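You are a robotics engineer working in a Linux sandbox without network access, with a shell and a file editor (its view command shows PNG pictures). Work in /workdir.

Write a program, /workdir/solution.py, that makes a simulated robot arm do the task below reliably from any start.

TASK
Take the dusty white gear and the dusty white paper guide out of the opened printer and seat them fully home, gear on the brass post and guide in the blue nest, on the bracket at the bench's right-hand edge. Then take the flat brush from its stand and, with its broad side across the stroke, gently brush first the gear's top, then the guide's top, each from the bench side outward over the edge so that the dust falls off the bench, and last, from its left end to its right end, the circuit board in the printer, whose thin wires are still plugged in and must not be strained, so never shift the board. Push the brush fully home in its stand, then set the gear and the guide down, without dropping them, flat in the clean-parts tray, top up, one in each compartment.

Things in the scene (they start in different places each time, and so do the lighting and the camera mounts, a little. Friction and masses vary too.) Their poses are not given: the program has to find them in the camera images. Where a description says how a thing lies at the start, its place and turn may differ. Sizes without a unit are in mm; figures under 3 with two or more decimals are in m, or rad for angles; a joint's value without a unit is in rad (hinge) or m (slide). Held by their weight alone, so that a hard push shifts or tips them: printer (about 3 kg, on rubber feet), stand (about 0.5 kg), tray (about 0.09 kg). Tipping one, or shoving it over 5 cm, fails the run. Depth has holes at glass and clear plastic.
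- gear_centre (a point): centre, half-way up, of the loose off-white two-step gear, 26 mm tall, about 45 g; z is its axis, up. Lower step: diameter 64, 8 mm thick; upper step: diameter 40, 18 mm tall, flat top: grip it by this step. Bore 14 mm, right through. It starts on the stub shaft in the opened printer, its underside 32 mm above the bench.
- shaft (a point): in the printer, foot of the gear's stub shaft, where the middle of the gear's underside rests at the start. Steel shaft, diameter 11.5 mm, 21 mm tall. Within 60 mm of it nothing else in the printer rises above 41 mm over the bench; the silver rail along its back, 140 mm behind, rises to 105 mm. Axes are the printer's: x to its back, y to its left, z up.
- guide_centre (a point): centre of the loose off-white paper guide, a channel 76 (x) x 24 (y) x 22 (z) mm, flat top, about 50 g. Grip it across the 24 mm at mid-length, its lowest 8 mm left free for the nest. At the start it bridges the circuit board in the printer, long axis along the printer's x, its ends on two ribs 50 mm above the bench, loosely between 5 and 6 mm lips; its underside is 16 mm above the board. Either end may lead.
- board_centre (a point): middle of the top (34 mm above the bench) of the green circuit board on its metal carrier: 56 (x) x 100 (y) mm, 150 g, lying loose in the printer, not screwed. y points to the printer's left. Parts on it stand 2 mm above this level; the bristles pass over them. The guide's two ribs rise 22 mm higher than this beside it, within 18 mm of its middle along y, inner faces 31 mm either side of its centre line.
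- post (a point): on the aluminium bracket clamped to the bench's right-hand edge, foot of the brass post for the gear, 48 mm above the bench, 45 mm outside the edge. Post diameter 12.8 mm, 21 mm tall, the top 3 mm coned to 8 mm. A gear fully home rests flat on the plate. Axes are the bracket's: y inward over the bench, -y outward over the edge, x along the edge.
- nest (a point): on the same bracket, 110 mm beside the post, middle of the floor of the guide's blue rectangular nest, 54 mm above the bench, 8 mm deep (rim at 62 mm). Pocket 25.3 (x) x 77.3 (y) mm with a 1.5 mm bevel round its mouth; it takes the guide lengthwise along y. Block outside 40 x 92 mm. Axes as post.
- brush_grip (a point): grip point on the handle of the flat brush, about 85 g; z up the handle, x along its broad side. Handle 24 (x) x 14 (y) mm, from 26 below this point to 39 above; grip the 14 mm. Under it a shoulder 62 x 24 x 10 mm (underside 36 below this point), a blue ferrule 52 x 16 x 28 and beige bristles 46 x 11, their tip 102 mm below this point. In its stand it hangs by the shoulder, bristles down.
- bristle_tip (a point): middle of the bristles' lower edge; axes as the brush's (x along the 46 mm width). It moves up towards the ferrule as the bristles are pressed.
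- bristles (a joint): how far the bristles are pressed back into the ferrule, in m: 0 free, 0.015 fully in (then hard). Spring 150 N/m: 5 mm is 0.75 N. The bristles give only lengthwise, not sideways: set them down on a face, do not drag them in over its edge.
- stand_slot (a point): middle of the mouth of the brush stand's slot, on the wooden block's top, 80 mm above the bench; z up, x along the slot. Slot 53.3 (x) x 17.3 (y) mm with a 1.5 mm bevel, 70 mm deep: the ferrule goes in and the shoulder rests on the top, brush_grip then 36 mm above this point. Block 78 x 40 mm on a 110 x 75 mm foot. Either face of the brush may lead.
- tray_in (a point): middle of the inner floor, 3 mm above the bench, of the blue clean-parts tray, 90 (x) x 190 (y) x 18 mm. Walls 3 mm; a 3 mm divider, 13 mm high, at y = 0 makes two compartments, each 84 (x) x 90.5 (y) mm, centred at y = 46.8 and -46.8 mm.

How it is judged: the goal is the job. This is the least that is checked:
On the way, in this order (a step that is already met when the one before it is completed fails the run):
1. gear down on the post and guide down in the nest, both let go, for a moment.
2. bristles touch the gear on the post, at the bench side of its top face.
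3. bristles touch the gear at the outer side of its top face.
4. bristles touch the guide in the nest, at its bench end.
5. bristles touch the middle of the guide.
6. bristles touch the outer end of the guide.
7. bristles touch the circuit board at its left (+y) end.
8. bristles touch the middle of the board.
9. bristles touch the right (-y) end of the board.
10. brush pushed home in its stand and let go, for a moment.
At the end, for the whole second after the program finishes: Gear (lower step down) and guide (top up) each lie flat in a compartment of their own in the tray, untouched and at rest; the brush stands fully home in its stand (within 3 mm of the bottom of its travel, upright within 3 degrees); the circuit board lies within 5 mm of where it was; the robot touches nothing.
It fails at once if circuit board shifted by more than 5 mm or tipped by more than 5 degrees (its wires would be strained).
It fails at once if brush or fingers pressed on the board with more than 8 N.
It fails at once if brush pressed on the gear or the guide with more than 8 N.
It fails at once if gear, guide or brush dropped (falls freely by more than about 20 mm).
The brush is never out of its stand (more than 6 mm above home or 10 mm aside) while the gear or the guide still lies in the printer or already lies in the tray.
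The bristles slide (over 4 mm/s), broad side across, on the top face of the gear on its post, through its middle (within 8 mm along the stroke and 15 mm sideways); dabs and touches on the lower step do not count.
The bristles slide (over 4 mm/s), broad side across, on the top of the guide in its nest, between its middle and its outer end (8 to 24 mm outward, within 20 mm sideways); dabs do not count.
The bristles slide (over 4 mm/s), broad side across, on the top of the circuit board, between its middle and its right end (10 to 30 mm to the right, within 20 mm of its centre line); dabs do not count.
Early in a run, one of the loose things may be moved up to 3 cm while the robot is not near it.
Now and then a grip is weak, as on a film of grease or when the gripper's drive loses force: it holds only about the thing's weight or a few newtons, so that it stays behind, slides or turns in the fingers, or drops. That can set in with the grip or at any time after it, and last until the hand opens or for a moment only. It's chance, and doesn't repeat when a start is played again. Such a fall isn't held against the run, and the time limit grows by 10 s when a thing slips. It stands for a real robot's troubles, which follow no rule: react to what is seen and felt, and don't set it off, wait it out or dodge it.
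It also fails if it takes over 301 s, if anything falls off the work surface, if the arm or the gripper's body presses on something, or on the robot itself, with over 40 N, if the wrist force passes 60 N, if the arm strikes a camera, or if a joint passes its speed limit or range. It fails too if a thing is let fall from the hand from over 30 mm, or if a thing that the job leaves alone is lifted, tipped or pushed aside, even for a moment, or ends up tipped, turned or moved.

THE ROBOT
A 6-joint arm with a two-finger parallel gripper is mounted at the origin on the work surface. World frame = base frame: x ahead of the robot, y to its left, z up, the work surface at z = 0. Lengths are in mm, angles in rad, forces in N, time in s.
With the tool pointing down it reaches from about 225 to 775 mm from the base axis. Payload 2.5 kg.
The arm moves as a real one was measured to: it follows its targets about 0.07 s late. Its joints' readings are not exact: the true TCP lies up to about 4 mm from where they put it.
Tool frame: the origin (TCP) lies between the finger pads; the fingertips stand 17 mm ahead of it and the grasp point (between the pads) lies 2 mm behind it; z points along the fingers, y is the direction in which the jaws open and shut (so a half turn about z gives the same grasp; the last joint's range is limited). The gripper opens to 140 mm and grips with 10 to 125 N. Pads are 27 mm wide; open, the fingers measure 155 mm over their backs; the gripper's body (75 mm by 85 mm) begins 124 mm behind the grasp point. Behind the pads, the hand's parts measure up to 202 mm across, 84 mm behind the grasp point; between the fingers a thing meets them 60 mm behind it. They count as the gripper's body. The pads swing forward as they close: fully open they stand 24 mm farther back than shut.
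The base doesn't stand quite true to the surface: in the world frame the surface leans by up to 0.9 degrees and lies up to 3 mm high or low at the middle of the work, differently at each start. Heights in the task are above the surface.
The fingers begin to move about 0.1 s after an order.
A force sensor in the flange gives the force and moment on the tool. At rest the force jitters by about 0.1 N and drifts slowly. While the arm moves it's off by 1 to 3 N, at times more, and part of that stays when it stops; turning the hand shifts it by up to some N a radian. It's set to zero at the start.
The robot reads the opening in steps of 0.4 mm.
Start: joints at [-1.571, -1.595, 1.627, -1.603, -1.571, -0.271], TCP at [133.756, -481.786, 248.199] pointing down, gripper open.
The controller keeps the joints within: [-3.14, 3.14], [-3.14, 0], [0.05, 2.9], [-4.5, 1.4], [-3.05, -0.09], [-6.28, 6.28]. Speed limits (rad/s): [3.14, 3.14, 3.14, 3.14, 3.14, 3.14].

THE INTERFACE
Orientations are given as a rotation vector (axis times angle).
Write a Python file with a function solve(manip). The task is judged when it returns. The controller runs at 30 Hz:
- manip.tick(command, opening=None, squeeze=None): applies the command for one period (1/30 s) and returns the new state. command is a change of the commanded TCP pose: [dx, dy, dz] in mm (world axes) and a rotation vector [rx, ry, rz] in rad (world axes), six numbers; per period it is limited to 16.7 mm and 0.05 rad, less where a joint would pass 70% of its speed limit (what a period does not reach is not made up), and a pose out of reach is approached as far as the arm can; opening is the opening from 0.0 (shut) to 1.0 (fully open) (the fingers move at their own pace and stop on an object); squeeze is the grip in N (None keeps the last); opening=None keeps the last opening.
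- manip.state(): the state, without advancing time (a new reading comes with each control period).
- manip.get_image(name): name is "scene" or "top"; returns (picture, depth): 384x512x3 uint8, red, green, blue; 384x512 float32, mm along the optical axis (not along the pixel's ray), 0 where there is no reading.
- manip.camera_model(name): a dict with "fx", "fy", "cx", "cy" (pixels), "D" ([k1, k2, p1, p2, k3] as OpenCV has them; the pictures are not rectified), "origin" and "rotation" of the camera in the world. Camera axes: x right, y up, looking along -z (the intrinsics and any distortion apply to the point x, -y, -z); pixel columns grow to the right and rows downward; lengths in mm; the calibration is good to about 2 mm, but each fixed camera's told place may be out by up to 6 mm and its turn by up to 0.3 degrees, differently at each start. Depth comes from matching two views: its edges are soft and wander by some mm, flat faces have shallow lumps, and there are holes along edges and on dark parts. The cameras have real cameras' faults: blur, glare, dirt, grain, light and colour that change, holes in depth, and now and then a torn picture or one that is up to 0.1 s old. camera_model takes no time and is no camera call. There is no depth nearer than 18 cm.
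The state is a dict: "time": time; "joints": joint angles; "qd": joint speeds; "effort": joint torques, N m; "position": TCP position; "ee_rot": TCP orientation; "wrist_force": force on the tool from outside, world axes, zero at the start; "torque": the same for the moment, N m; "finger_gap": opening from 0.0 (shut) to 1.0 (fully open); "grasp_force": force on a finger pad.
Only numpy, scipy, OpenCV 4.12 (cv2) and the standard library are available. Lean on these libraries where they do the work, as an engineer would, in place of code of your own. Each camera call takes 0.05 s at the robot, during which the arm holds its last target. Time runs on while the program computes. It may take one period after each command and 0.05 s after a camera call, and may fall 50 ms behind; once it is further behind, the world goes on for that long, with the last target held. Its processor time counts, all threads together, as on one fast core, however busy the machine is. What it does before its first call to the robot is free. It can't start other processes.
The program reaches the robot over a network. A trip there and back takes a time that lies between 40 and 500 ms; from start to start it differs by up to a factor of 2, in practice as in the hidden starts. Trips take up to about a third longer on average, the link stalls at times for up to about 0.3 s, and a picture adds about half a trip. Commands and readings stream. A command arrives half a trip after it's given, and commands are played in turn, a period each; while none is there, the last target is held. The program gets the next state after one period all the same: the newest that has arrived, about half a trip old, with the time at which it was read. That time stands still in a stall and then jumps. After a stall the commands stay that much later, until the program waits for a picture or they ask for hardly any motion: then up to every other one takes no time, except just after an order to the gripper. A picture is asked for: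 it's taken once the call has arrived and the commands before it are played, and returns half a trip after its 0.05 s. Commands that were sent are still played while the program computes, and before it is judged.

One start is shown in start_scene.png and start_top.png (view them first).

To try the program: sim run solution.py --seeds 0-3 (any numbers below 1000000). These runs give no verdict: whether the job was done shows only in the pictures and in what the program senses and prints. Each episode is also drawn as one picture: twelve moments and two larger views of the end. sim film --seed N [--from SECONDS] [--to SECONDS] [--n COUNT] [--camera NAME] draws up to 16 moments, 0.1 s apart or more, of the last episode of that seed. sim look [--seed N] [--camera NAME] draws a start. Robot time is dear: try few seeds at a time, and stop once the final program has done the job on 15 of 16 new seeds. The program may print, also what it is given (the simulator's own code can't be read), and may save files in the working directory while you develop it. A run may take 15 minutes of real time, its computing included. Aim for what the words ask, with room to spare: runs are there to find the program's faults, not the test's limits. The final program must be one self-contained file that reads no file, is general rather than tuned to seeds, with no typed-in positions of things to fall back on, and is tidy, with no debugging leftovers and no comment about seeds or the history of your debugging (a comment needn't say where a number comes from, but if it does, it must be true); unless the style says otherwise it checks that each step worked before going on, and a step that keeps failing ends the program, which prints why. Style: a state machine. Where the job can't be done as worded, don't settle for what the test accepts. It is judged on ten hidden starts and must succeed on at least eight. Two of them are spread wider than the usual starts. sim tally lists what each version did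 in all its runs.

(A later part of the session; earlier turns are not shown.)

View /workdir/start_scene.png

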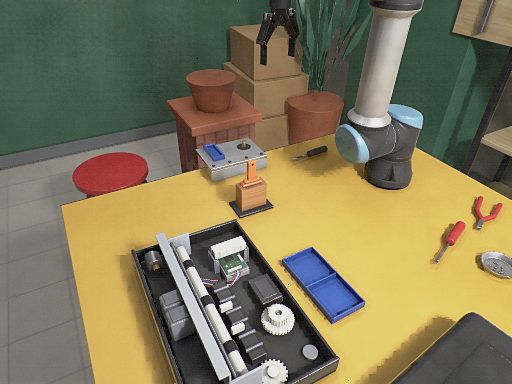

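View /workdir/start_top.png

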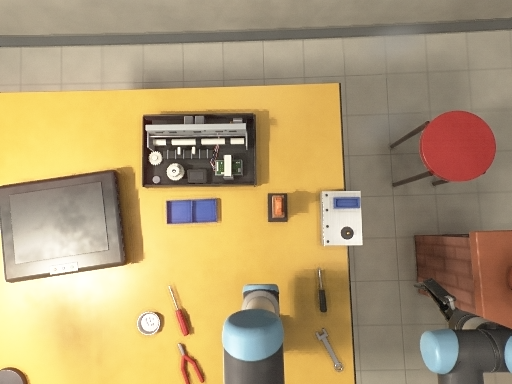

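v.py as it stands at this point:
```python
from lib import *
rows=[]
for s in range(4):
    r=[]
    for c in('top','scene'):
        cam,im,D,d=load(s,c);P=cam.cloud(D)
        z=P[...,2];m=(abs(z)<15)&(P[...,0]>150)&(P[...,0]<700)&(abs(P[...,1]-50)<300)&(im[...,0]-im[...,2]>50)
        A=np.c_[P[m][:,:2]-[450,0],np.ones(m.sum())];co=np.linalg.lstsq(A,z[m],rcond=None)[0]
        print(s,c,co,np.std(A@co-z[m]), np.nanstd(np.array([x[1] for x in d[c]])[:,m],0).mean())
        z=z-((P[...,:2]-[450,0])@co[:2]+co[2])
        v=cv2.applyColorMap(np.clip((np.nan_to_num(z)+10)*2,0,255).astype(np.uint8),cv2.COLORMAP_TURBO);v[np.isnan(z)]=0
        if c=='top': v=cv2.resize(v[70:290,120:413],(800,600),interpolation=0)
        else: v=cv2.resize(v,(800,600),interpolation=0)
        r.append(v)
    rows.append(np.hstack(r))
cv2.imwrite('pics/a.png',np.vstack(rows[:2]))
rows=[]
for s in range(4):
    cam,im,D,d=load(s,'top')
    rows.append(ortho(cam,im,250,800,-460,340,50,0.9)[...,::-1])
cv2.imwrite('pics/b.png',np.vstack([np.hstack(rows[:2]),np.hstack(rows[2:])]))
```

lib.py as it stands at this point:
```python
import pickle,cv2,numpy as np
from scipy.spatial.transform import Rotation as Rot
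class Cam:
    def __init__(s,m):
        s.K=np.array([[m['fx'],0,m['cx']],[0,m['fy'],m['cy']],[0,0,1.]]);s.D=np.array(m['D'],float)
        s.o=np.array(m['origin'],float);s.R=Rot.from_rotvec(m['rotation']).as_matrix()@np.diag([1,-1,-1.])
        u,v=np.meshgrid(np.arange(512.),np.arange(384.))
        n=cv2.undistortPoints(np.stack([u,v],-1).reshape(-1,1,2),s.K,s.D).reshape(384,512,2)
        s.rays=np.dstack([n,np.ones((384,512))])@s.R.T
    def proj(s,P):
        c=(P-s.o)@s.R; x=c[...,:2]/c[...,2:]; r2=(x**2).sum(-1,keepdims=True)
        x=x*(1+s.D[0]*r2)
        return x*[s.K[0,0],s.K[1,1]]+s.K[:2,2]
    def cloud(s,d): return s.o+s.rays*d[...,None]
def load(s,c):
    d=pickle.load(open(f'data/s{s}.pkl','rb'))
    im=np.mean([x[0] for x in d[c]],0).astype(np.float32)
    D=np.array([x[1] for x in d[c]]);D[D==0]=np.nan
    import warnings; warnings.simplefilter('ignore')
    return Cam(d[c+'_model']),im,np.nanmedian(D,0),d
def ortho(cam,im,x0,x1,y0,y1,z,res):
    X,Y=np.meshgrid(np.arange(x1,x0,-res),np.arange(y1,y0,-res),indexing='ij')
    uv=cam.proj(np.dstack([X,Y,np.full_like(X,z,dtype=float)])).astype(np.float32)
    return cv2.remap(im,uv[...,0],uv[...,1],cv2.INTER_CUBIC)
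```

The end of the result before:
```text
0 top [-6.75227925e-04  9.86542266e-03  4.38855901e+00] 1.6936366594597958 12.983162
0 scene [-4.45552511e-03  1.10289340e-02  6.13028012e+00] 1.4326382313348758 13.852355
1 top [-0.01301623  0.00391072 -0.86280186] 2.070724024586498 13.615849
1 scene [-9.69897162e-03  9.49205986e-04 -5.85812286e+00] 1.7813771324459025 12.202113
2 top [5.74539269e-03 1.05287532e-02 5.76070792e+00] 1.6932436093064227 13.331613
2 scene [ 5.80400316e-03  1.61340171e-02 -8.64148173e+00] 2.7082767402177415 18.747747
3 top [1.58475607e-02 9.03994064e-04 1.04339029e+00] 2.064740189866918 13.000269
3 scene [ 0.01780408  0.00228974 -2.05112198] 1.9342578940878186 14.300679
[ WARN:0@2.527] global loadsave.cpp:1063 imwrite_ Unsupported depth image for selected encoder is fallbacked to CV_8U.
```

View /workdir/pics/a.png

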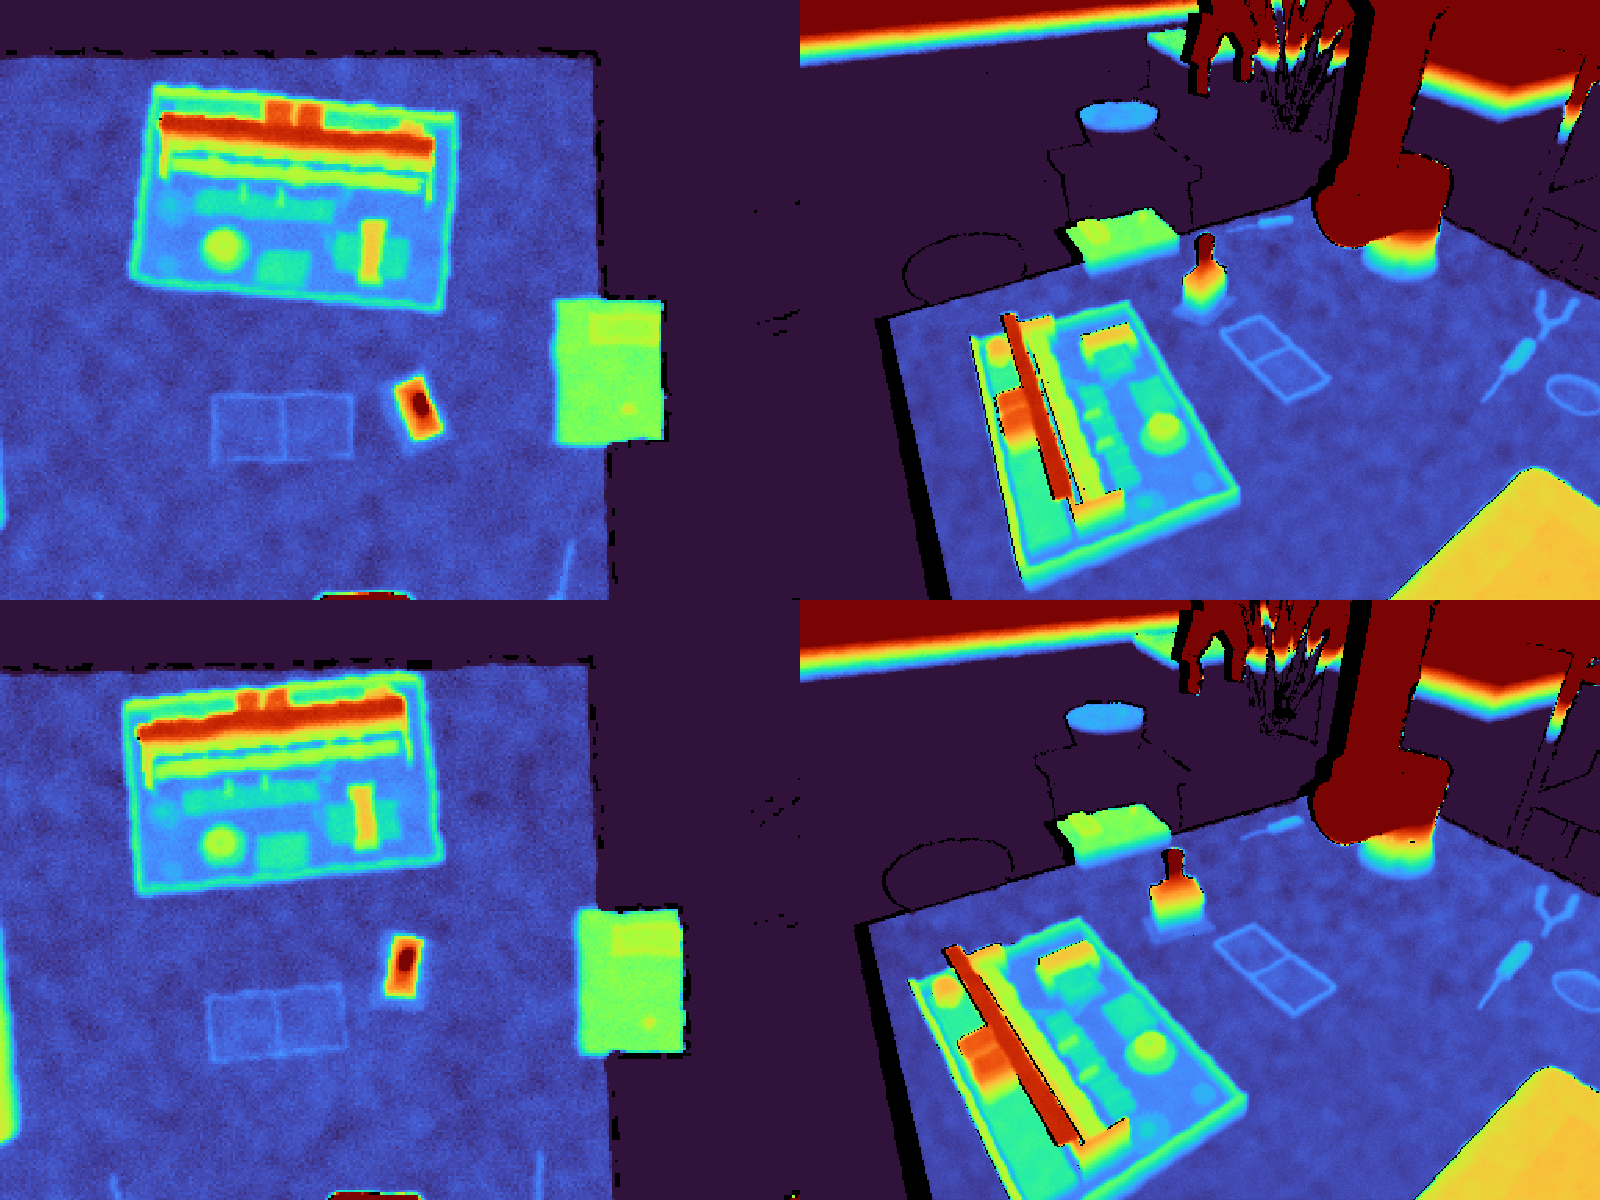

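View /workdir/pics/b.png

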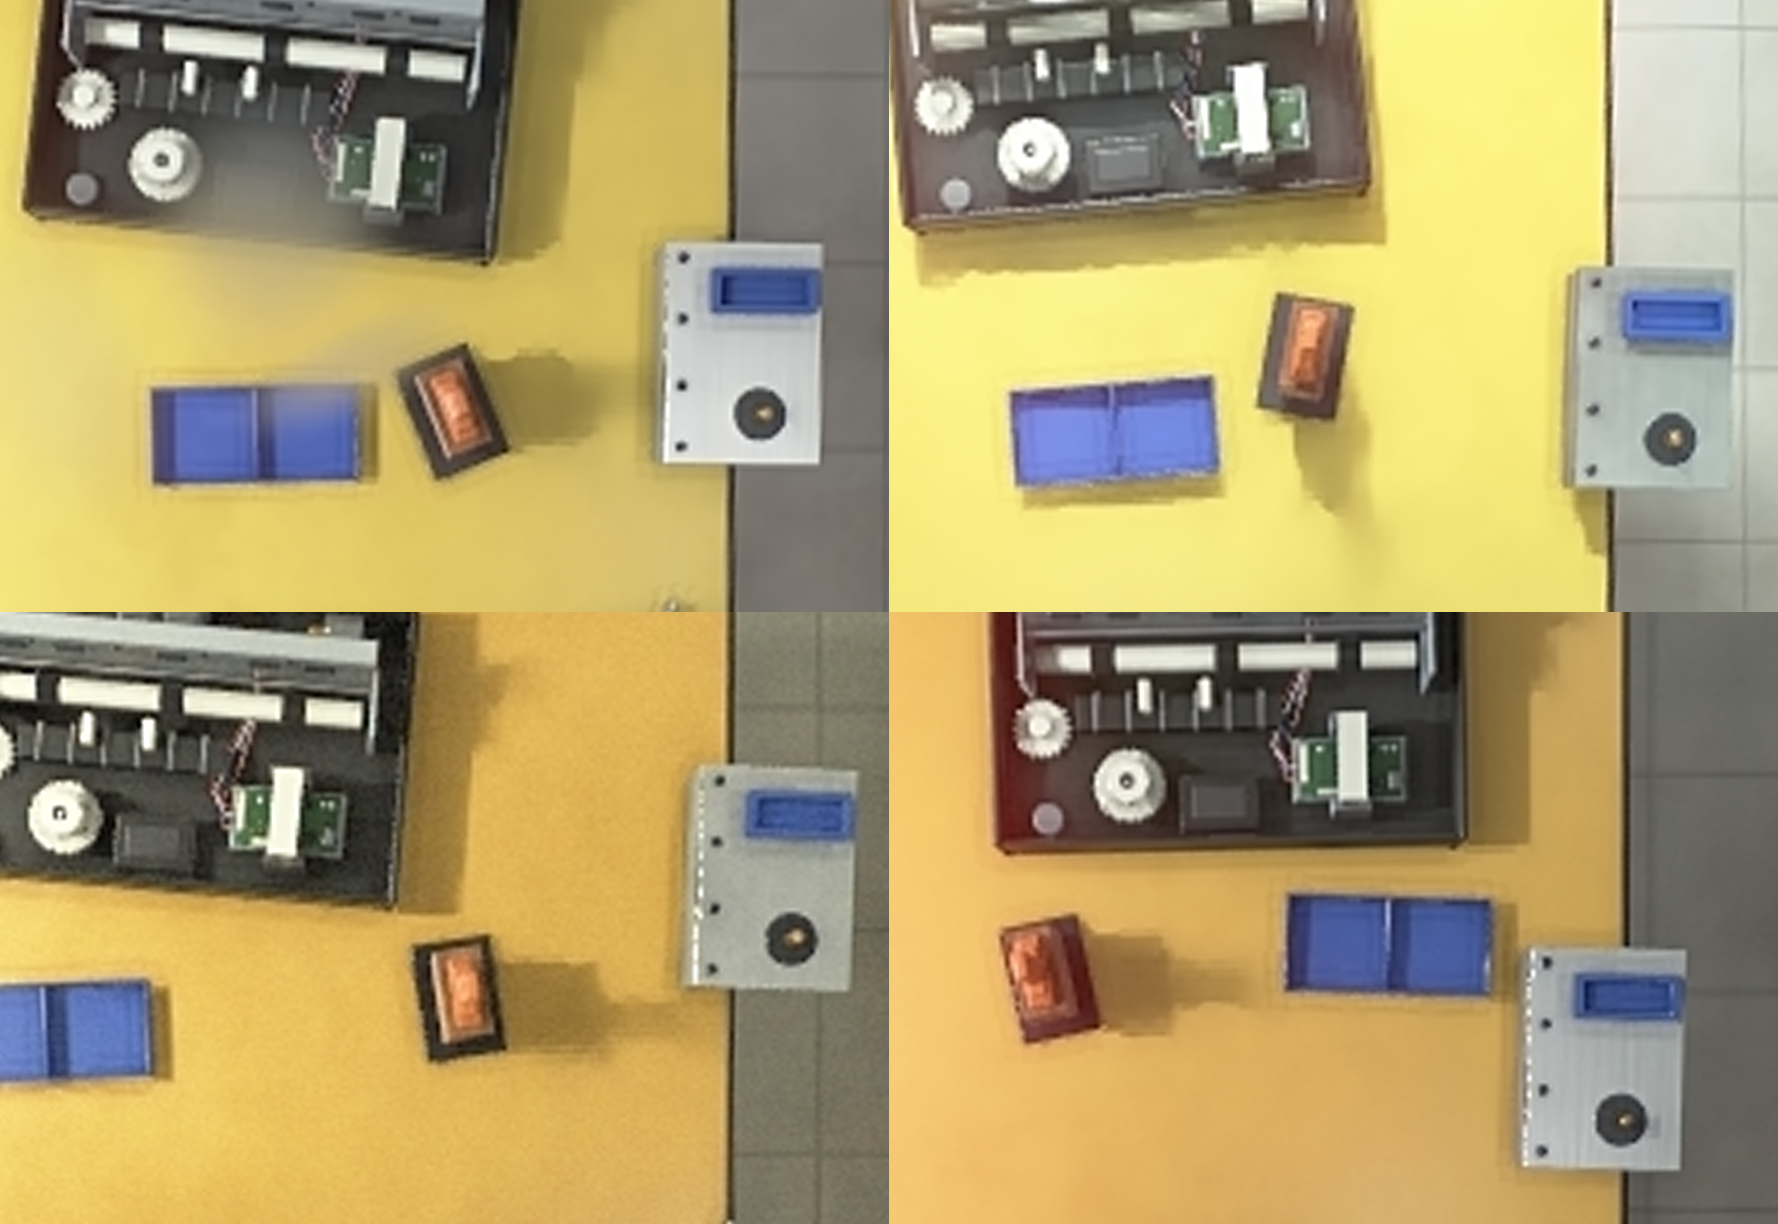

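```bash
cd /workdir; cat > v.py <<'E'
from lib import *
def crop(s,c,u,v,w=70,k=6):
    cam,im,D,d=load(s,c)
    return cv2.resize(im[v-w//2:v+w//2,u-w//2:u+w//2,::-1],None,fx=k,fy=k,interpolation=cv2.INTER_CUBIC).clip(0,255).astype(np.uint8)
a=[crop(1,'scene',172,240),crop(2,'scene',237,245),crop(3,'scene',185,215),crop(3,'scene',228,262)]
b=[crop(1,'scene',240,190),crop(3,'scene',315,248),crop(3,'scene',238,153),crop(2,'scene',190,160)]
c=[crop(3,'top',283,153),crop(3,'top',208,203),crop(3,'top',342,226),crop(1,'top',268,206)]
cv2.imwrite('pics/a.png',np.vstack([np.hstack(a),np.hstack(b),np.hstack(c)]))
E
python3 v.py
```

View /workdir/pics/a.png

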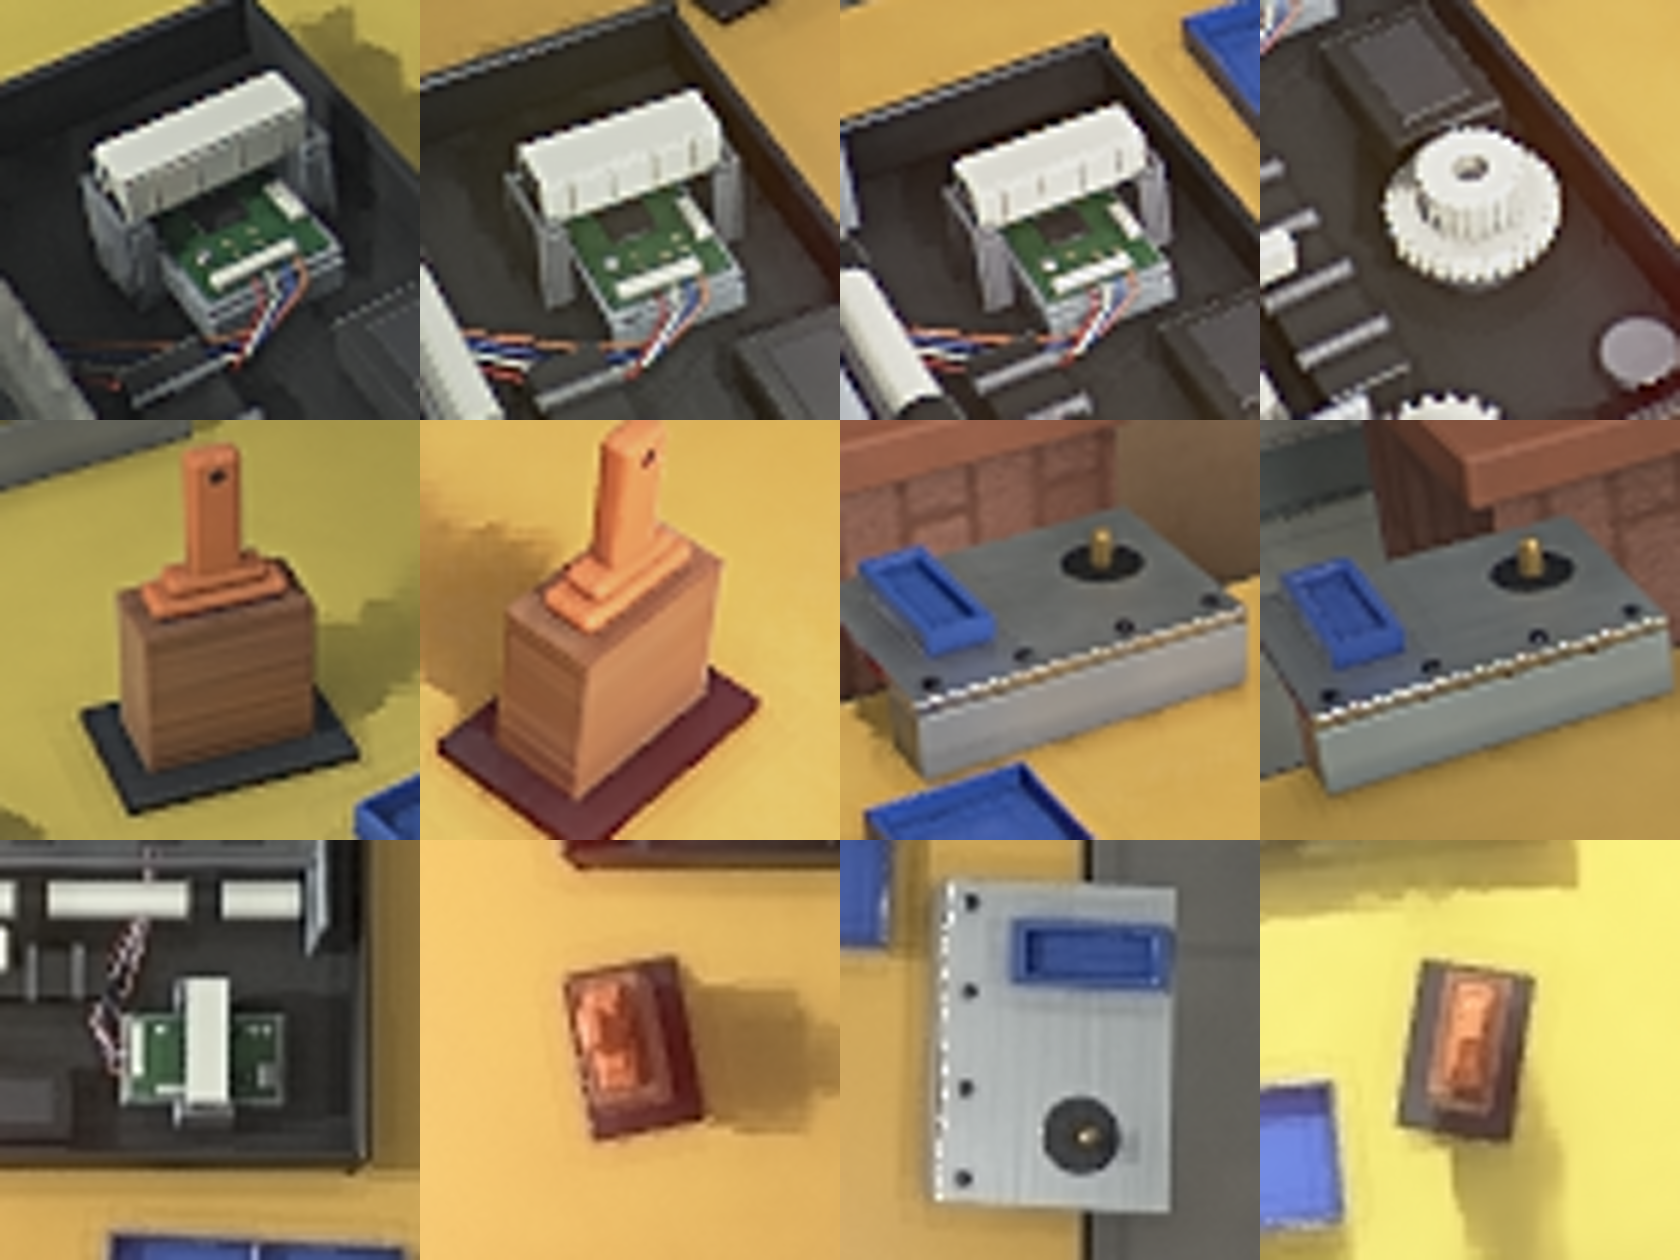

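```bash
cd /workdir; cat > p_vision.py <<'E'
# --------------------------------------------------------------------------- vision

class Camera:
    """A fixed camera, expressed in the bench frame once level() has been called."""

    def __init__(self, manip, name):
        model = manip.camera_model(name)
        self.manip, self.name = manip, name
        self.K = np.array([[model["fx"], 0, model["cx"]], [0, model["fy"], model["cy"]], [0, 0, 1.0]])
        self.D = np.array(model["D"], float)
        self.origin = np.array(model["origin"], float)
        self.R = Rotation.from_rotvec(model["rotation"]).as_matrix() @ np.diag([1.0, -1.0, -1.0])
        pixels = np.dstack(np.meshgrid(np.arange(512.0), np.arange(384.0)))
        ideal = cv2.undistortPoints(pixels.reshape(-1, 1, 2), self.K, self.D).reshape(384, 512, 2)
        self.rays = np.dstack([ideal, np.ones((384, 512))])

    def project(self, points):
        local = (points - self.origin) @ self.R
        ideal = local[..., :2] / local[..., 2:]
        r2 = (ideal ** 2).sum(-1, keepdims=True)
        ideal = ideal * (1 + r2 * (self.D[0] + r2 * (self.D[1] + r2 * self.D[4])))
        return (ideal * self.K.diagonal()[:2] + self.K[:2, 2]).astype(np.float32)

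    def look(self, frames=3):
        """The median of some frames, which removes grain and torn pictures."""
        shots = [self.manip.get_image(self.name) for _ in range(frames)]
        colour = np.sort([s[0] for s in shots], axis=0)[frames // 2].astype(np.float32)
        depths = np.array([s[1] for s in shots])
        count = (depths > 0).sum(0)
        middle = np.minimum(frames - count + count // 2, frames - 1)
        depth = np.take_along_axis(np.sort(depths, axis=0), middle[None], 0)[0]
        holes = depth == 0
        nearest = ndimage.distance_transform_edt(holes, return_distances=False, return_indices=True)
        points = self.origin + (self.rays @ self.R.T) * depth[tuple(nearest)][..., None]
        return View(self, colour, points.astype(np.float32), holes)

    def level(self):
        """Fits the bench plane and makes it z = 0. Returns the bench's tilt in the world."""
        view = self.look()
        pts = view.points[~view.holes]
        reach = np.hypot(pts[:, 0], pts[:, 1])
        pts = pts[(pts[:, 0] > 100) & (reach < 850) & (np.abs(pts[:, 2]) < 30)][::3].astype(float)
        terms = np.c_[pts[:, :2], np.ones(len(pts))]
        plane = np.array([0, 0, np.median(pts[:, 2])])
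        for band in (12, 8, 5, 4, 4):
            near = np.abs(terms @ plane - pts[:, 2]) < band
            plane = np.linalg.lstsq(terms[near], pts[near, 2], rcond=None)[0]
        tilt = Rotation.from_rotvec([plane[1], -plane[0], 0]).as_matrix()
        self.origin = tilt.T @ (self.origin - [0, 0, plane[2]])
        self.R = tilt.T @ self.R
        return tilt


class View:
    """One look at the bench, as maps in the camera's pixels."""

    def __init__(self, camera, colour, points, holes):
        self.camera, self.colour, self.points, self.holes = camera, colour, points, holes
        self.height = np.ascontiguousarray(points[..., 2])
        r, g, b = cv2.split(colour)
        total = r + g + b + 30
        self.grey = (r + g + b) / 3
        self.white = np.minimum(np.minimum(r, g), b)
        self.warm = (r + g) / 2
        self.blue = (2 * b - r - g) / total
        self.green = (2 * g - r - b) / total
        self.orange = (r - g) / total

    def sample(self, channel, points):
        uv = self.camera.project(points)
        return cv2.remap(channel, uv, None, cv2.INTER_LINEAR, borderMode=cv2.BORDER_REPLICATE)

    def plan(self, channel, z, centre, half):
        """The channel on a square grid at height z, and the grid's first point."""
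        steps = np.arange(-half, half + 1, GRID)
        x, y = np.meshgrid(centre[0] + steps, centre[1] + steps, indexing="ij")
        return self.sample(channel, np.dstack([x, y, np.full_like(x, z)])), np.array([x[0, 0], y[0, 0]])

    def match(self, evidence, z, size, yaws, centre, half):
        """Best pose (x, y, yaw) and score of a template.

        evidence lists (map of 0..1, region(x, y) -> mask); the score is the mean of each
        map over its region, averaged over the list."""
        steps = np.arange(-size, size + 1, GRID)
        u, v = np.meshgrid(steps, steps, indexing="ij")
        plans = [self.plan(m.astype(np.float32), z, centre, half + size) for m, _ in evidence]
        best = (-1.0, None)
        for yaw in yaws:
            x, y = np.cos(yaw) * u + np.sin(yaw) * v, np.cos(yaw) * v - np.sin(yaw) * u
            score = 0
            for (image, _), (_, region) in zip(plans, evidence):
                mask = region(x, y).astype(np.float32)
                score = score + cv2.matchTemplate(image, mask / mask.sum(), cv2.TM_CCORR)
            cell = np.unravel_index(score.argmax(), score.shape)
            if score[cell] / len(evidence) > best[0]:
                best = (score[cell] / len(evidence), np.r_[plans[0][1] + size + GRID * np.array(cell), yaw])
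        return best[1], best[0]

    def fit_outline(self, channel, pose, outline, turn=True):
        """Refines a pose so that the outline lies where the channel falls most steeply outward."""
        pose = np.array(pose, float)
        for reach in (8, 5, 4):
            points, normals = outline(pose)
            steps = np.arange(-reach - 6, reach + 6.01, 0.25)
            rays = points[:, None] + steps[None, :, None] * np.c_[normals, np.zeros(len(normals))][:, None]
            fall = -ndimage.gaussian_filter1d(self.sample(channel, rays), 7, axis=1, order=1)[:, 24:-24]
            shift, strength = steps[24:-24][fall.argmax(1)], fall.max(1).clip(1e-9)
            weight = np.minimum(strength / np.percentile(strength, 60), 1)
            arm = points[:, :2] - pose[:2]
            spin = (arm[:, 0] * normals[:, 1] - arm[:, 1] * normals[:, 0]) * turn
            terms = np.c_[normals, spin / 50, np.ones(len(spin))]
            step = least_squares(lambda s: np.r_[weight * (terms @ s - shift), 0.05 * s], np.zeros(4),
                                 loss="soft_l1", f_scale=0.7).x
            pose += step[:3] / [1, 1, 50]
        return pose

    def box(self, length, width, bottom, top):
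        """Outline function for the silhouette of an upright box."""
        def outline(pose):
            points, normals = [], []
            for side, (out, along) in enumerate([(length, width), (width, length)] * 2):
                normal = heading(pose[2] + side * np.pi / 2)
                middle = pose[:2] + normal * out / 2
                z = bottom if (self.camera.origin[:2] - middle) @ normal > 0 else top
                for s in np.linspace(4 - along / 2, along / 2 - 4, int(along / 2.5)):
                    points.append([*(middle + s * np.array([-normal[1], normal[0]])), z])
                    normals.append(normal)
            return np.array(points), np.array(normals)
        return outline


def heading(yaw):
    return np.array([np.cos(yaw), np.sin(yaw)])


def circle(radius, z):
    normals = heading(np.linspace(0, 2 * np.pi, 48, endpoint=False)).T
    return lambda pose: (np.c_[pose[:2] + radius * normals, np.full(48, z)], normals)


def ring(inner, outer):
    return lambda x, y: (np.hypot(x, y) >= inner) & (np.hypot(x, y) <= outer)


def rect(length, width):
    return lambda x, y: (np.abs(x) <= length / 2) & (np.abs(y) <= width / 2)


def frame(length, width, border):
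    return lambda x, y: rect(length + 2 * border, width + 2 * border)(x, y) & ~rect(length, width)(x, y)


def ramp(values, low, high):
    return np.clip((values - low) / (high - low), 0, 1)


def near(values, level, tolerance):
    return ramp(np.abs(values - level), 2 * tolerance, tolerance)


def half_turn(step_degrees):
    return np.radians(np.arange(-90, 90, step_degrees))


def fold(yaw, towards=0.0):
    """The yaw, or its half turn, that lies nearest to another."""
    return towards + (yaw - towards + np.pi / 2) % np.pi - np.pi / 2


def whiteness(view):
    """1 on bright, colourless things."""
    return ramp(view.white, 70, 130) * ramp(view.white / (view.colour.max(2) + 1), 0.6, 0.78)


def find_gear(view, base, centre=WORK_CENTRE, half=WORK_HALF):
    """Pose and score of the upright gear whose underside is at height base."""
    h = view.height - base
    pose, score = view.match([(near(h, GEAR_HEIGHT - 2, 5), ring(0, 14)), (near(h, 8, 6), ring(25, 30)),
                              (whiteness(view), ring(10, 27)), (ramp(h, 9, 3), ring(40, 48))],
                             base + 18, 48, [0.0], centre, half)
    return view.fit_outline(view.white, pose, circle(31, base + 7), turn=False), score


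def find_guide(view, base, centre=WORK_CENTRE, half=WORK_HALF):
    """Pose and score of the guide whose underside is at height base."""
    h, top = view.height - base, base + GUIDE_HEIGHT
    evidence = [(near(h, GUIDE_HEIGHT - 2, 5) * whiteness(view), rect(68, 16)),
                (ramp(h, 16, 10), frame(90, 40, 8))]
    pose, _ = view.match(evidence, top, 60, half_turn(15), centre, half)
    pose, score = view.match(evidence, top, 60, pose[2] + np.radians(np.arange(-9, 10, 3)), pose, 10)
    return view.fit_outline(view.white, pose, view.box(GUIDE_LENGTH, GUIDE_WIDTH, top, top)), score


def find_stand(view, centre=WORK_CENTRE, half=WORK_HALF):
    """Pose and score of the brush stand, by its wooden block and its dark foot."""
    block = ramp(view.height, 50, 70) * ramp(view.height, 200, 170) * ramp(view.orange, 0.03, 0.08)
    pose, score = view.match([(block, ring(0, 20)), (ramp(view.height, 30, 15), ring(60, 72))],
                             STAND_TOP, 72, [0.0], centre, half)
    bench = np.median(view.plan(view.warm, 0, pose, 90)[0])
    dark = ramp(view.warm / bench, 0.65, 0.4)
    pose, _ = view.match([(dark, frame(94, 59, 8)), (1 - dark, frame(114, 79, 8))], 4, 84, half_turn(4), pose, 14)
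    return view.fit_outline(-view.warm, pose, view.box(110, 75, 0, 8)), score


def find_tray(view, centre=WORK_CENTRE, half=WORK_HALF):
    """Pose and score of the tray; the yaw is that of its long side."""
    blue = ramp(view.blue, -0.05, 0.15) * ramp(view.height, 45, 35)
    evidence = [(blue, rect(186, 86)), (1 - blue, frame(196, 96, 10))]
    pose, _ = view.match([(blue, ring(0, 80))], 10, 80, [0.0], centre, half)
    pose, score = view.match(evidence, 10, 124, half_turn(5), pose, 40)
    return view.fit_outline(view.blue, pose, view.box(190, 90, 0, 18)), score


def find_bracket(view):
    """Post (x, y), nest pose (its yaw pointing inward over the bench) and score."""
    blue = ramp(view.blue, 0.05, 0.2) * near(view.height, 56, 10)
    nest, _ = view.match([(blue, ring(0, 36))], NEST_RIM, 36, [0.0], WORK_CENTRE, WORK_HALF)
    nest, score = view.match([(blue, rect(88, 36)), (1 - blue, frame(98, 46, 8))], NEST_RIM, 68, half_turn(4), nest, 24)
    nest = view.fit_outline(view.blue, nest, view.box(92, 40, PLATE, NEST_RIM))
    nest[2] = fold(nest[2], np.pi / 2)
    posts = []
    for side in (-1, 1):
        guess = nest[:2] + side * 110 * heading(nest[2] - np.pi / 2)
        plate = np.percentile(view.plan(view.grey, PLATE, guess, 36)[0], 70)
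        dark = ramp(view.grey / plate, 0.8, 0.55)
        on_plate = near(view.height, PLATE, 8)
        posts.append(view.match([(dark * on_plate, ring(10, 20)), ((1 - dark) * on_plate, ring(27, 35))],
                                PLATE, 36, [0.0], guess, 12))
    post, post_score = max(posts, key=lambda p: p[1])
    post = view.fit_outline(-view.grey, post, circle(23, PLATE), turn=False)
    return post[:2], nest, min(score, post_score)

E
cat > p_head.py <<'E'
import cv2
import numpy as np
from scipy import ndimage
from scipy.optimize import least_squares
from scipy.spatial.transform import Rotation
GRID=2.0
WORK_CENTRE,WORK_HALF=(450.0,-40.0),460
GEAR_HEIGHT=26;GUIDE_HEIGHT=22;GUIDE_LENGTH=76;GUIDE_WIDTH=24;STAND_TOP=80;NEST_RIM=62;PLATE=48
E
cat > tv.py <<'E'
import pickle,time,sys
exec(open('p_head.py').read());exec(open('p_vision.py').read())
np.set_printoptions(precision=2,suppress=True)
class M:
    def __init__(s,d): s.d=d;s.i=0
    def camera_model(s,n): return s.d[n+'_model']
    def get_image(s,n): s.i+=1; return s.d[n][s.i%6]
rows=[]
dg=lambda p:np.r_[p[:2],np.degrees(p[2])]
for s in range(4):
    m=M(pickle.load(open(f'data/s{s}.pkl','rb')));c=Camera(m,'top');c.level()
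    for k in range(2):
        t=time.process_time();v=c.look();t1=time.process_time()
        g=find_gear(v,32);u=find_guide(v,50);st=find_stand(v);tr=find_tray(v);b=find_bracket(v)
        print(s,'gear',g[0][:2],round(g[1],2),'guide',dg(u[0]),round(u[1],2),'stand',dg(st[0]),round(st[1],2),'tray',dg(tr[0]),round(tr[1],2),'br',b[0],dg(b[1]),round(b[2],2),round(t1-t,2),round(time.process_time()-t1,2))
        d=b[1][:2]-b[0];e=u[0][:2]-g[0][:2];print('   post-nest',np.hypot(*d).round(2),np.degrees(np.arctan2(d[1],d[0])).round(2),'gear-guide',np.hypot(*e).round(2),(np.degrees(np.arctan2(e[1],e[0])-u[0][2])).round(2))
    im=cv2.resize(v.colour[...,::-1],None,fx=4,fy=4,interpolation=cv2.INTER_CUBIC).clip(0,255).astype(np.uint8)
    for P in [circle(31,39)(g[0]),v.box(76,24,72,72)(u[0]),v.box(110,75,0,8)(st[0]),v.box(190,90,0,18)(tr[0]),v.box(92,40,48,62)(b[1]),circle(23,48)(b[0])]:
        for q in (c.project(P[0])+.5)*4-.5: im[int(round(q[1])),int(round(q[0]))]=(255,0,255)
    rows.append(im[520:1040,560:1500])
cv2.imwrite('pics/a.png',np.vstack([np.hstack(rows[:2]),np.hstack(rows[2:])]))
E
python3 tv.py
```

View /workdir/pics/a.png

```text
0 gear [653.4  192.65] 0.95 guide [648.2   -7.68  -6.22] 0.98 stand [431.91 -67.61  22.13] 0.99 tray [410.25 113.18 -88.82] 0.98 br [ 427.56 -343.29] [ 537.31 -346.14   89.56] 0.98 0.08 3.43
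   post-nest 109.78 -1.49 gear-guide 200.4 -85.27
0 gear [653.4  192.65] 0.95 guide [648.2   -7.67  -6.21] 0.98 stand [431.92 -67.61  22.15] 0.99 tray [410.28 113.18 -88.82] 0.98 br [ 427.57 -343.28] [ 537.22 -348.88   89.78] 0.97 0.09 2.06
   post-nest 109.8 -2.93 gear-guide 200.39 -85.27
1 gear [664.58 212.83] 0.95 guide [696.62  14.32   4.64] 0.99 stand [483.69 -35.41 -10.04] 0.98 tray [411.51 141.58 -85.61] 0.99 br [ 404.12 -364.1 ] [ 510.34 -369.25   89.1 ] 0.93 0.09 2.81
   post-nest 106.34 -2.77 gear-guide 201.08 -85.47
1 gear [664.57 212.84] 0.93 guide [696.61  14.31   4.64] 0.98 stand [483.7  -35.4  -10.01] 0.99 tray [411.53 141.58 -85.54] 0.99 br [ 404.11 -364.12] [ 510.37 -369.3    89.21] 0.92 0.08 2.7
   post-nest 106.38 -2.79 gear-guide 201.1 -85.48
2 gear [616.21 282.56] 0.95 guide [614.94  82.58  -5.44] 0.98 stand [455.54 -75.07   9.16] 0.99 tray [423.53 304.22 -87.43] 0.98 br [ 505.88 -371.24] [ 613.85 -376.52   89.67] 0.98 0.1 2.47
   post-nest 108.1 -2.8 gear-guide 199.98 -84.92
2 gear [616.25 282.66] 0.93 guide [614.96  82.59  -5.49] 0.98 stand [455.54 -75.07   8.91] 0.99 tray [423.62 304.04 -87.29] 0.98 br [ 505.99 -371.3 ] [ 614.4  -376.37   89.84] 0.98 0.06 2.06
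   post-nest 108.53 -2.67 gear-guide 200.07 -84.88
3 gear [646.76 124.47] 0.92 guide [665.2  -75.02   0.8 ] 1.0 stand [474.2  202.76  12.68] 1.0 tray [ 505.21 -112.3   -91.94] 0.98 br [ 343.71 -319.13] [ 452.16 -326.91   88.02] 0.97 0.09 2.7
   post-nest 108.72 -4.1 gear-guide 200.34 -85.53
3 gear [646.77 124.46] 0.93 guide [665.19 -75.03   0.84] 1.0 stand [474.19 202.74  12.7 ] 1.0 tray [ 505.21 -112.3   -91.94] 0.98 br [ 343.68 -319.11] [ 452.62 -322.96   89.62] 0.97 0.09 2.7
   post-nest 109.0 -2.02 gear-guide 200.34 -85.56
```

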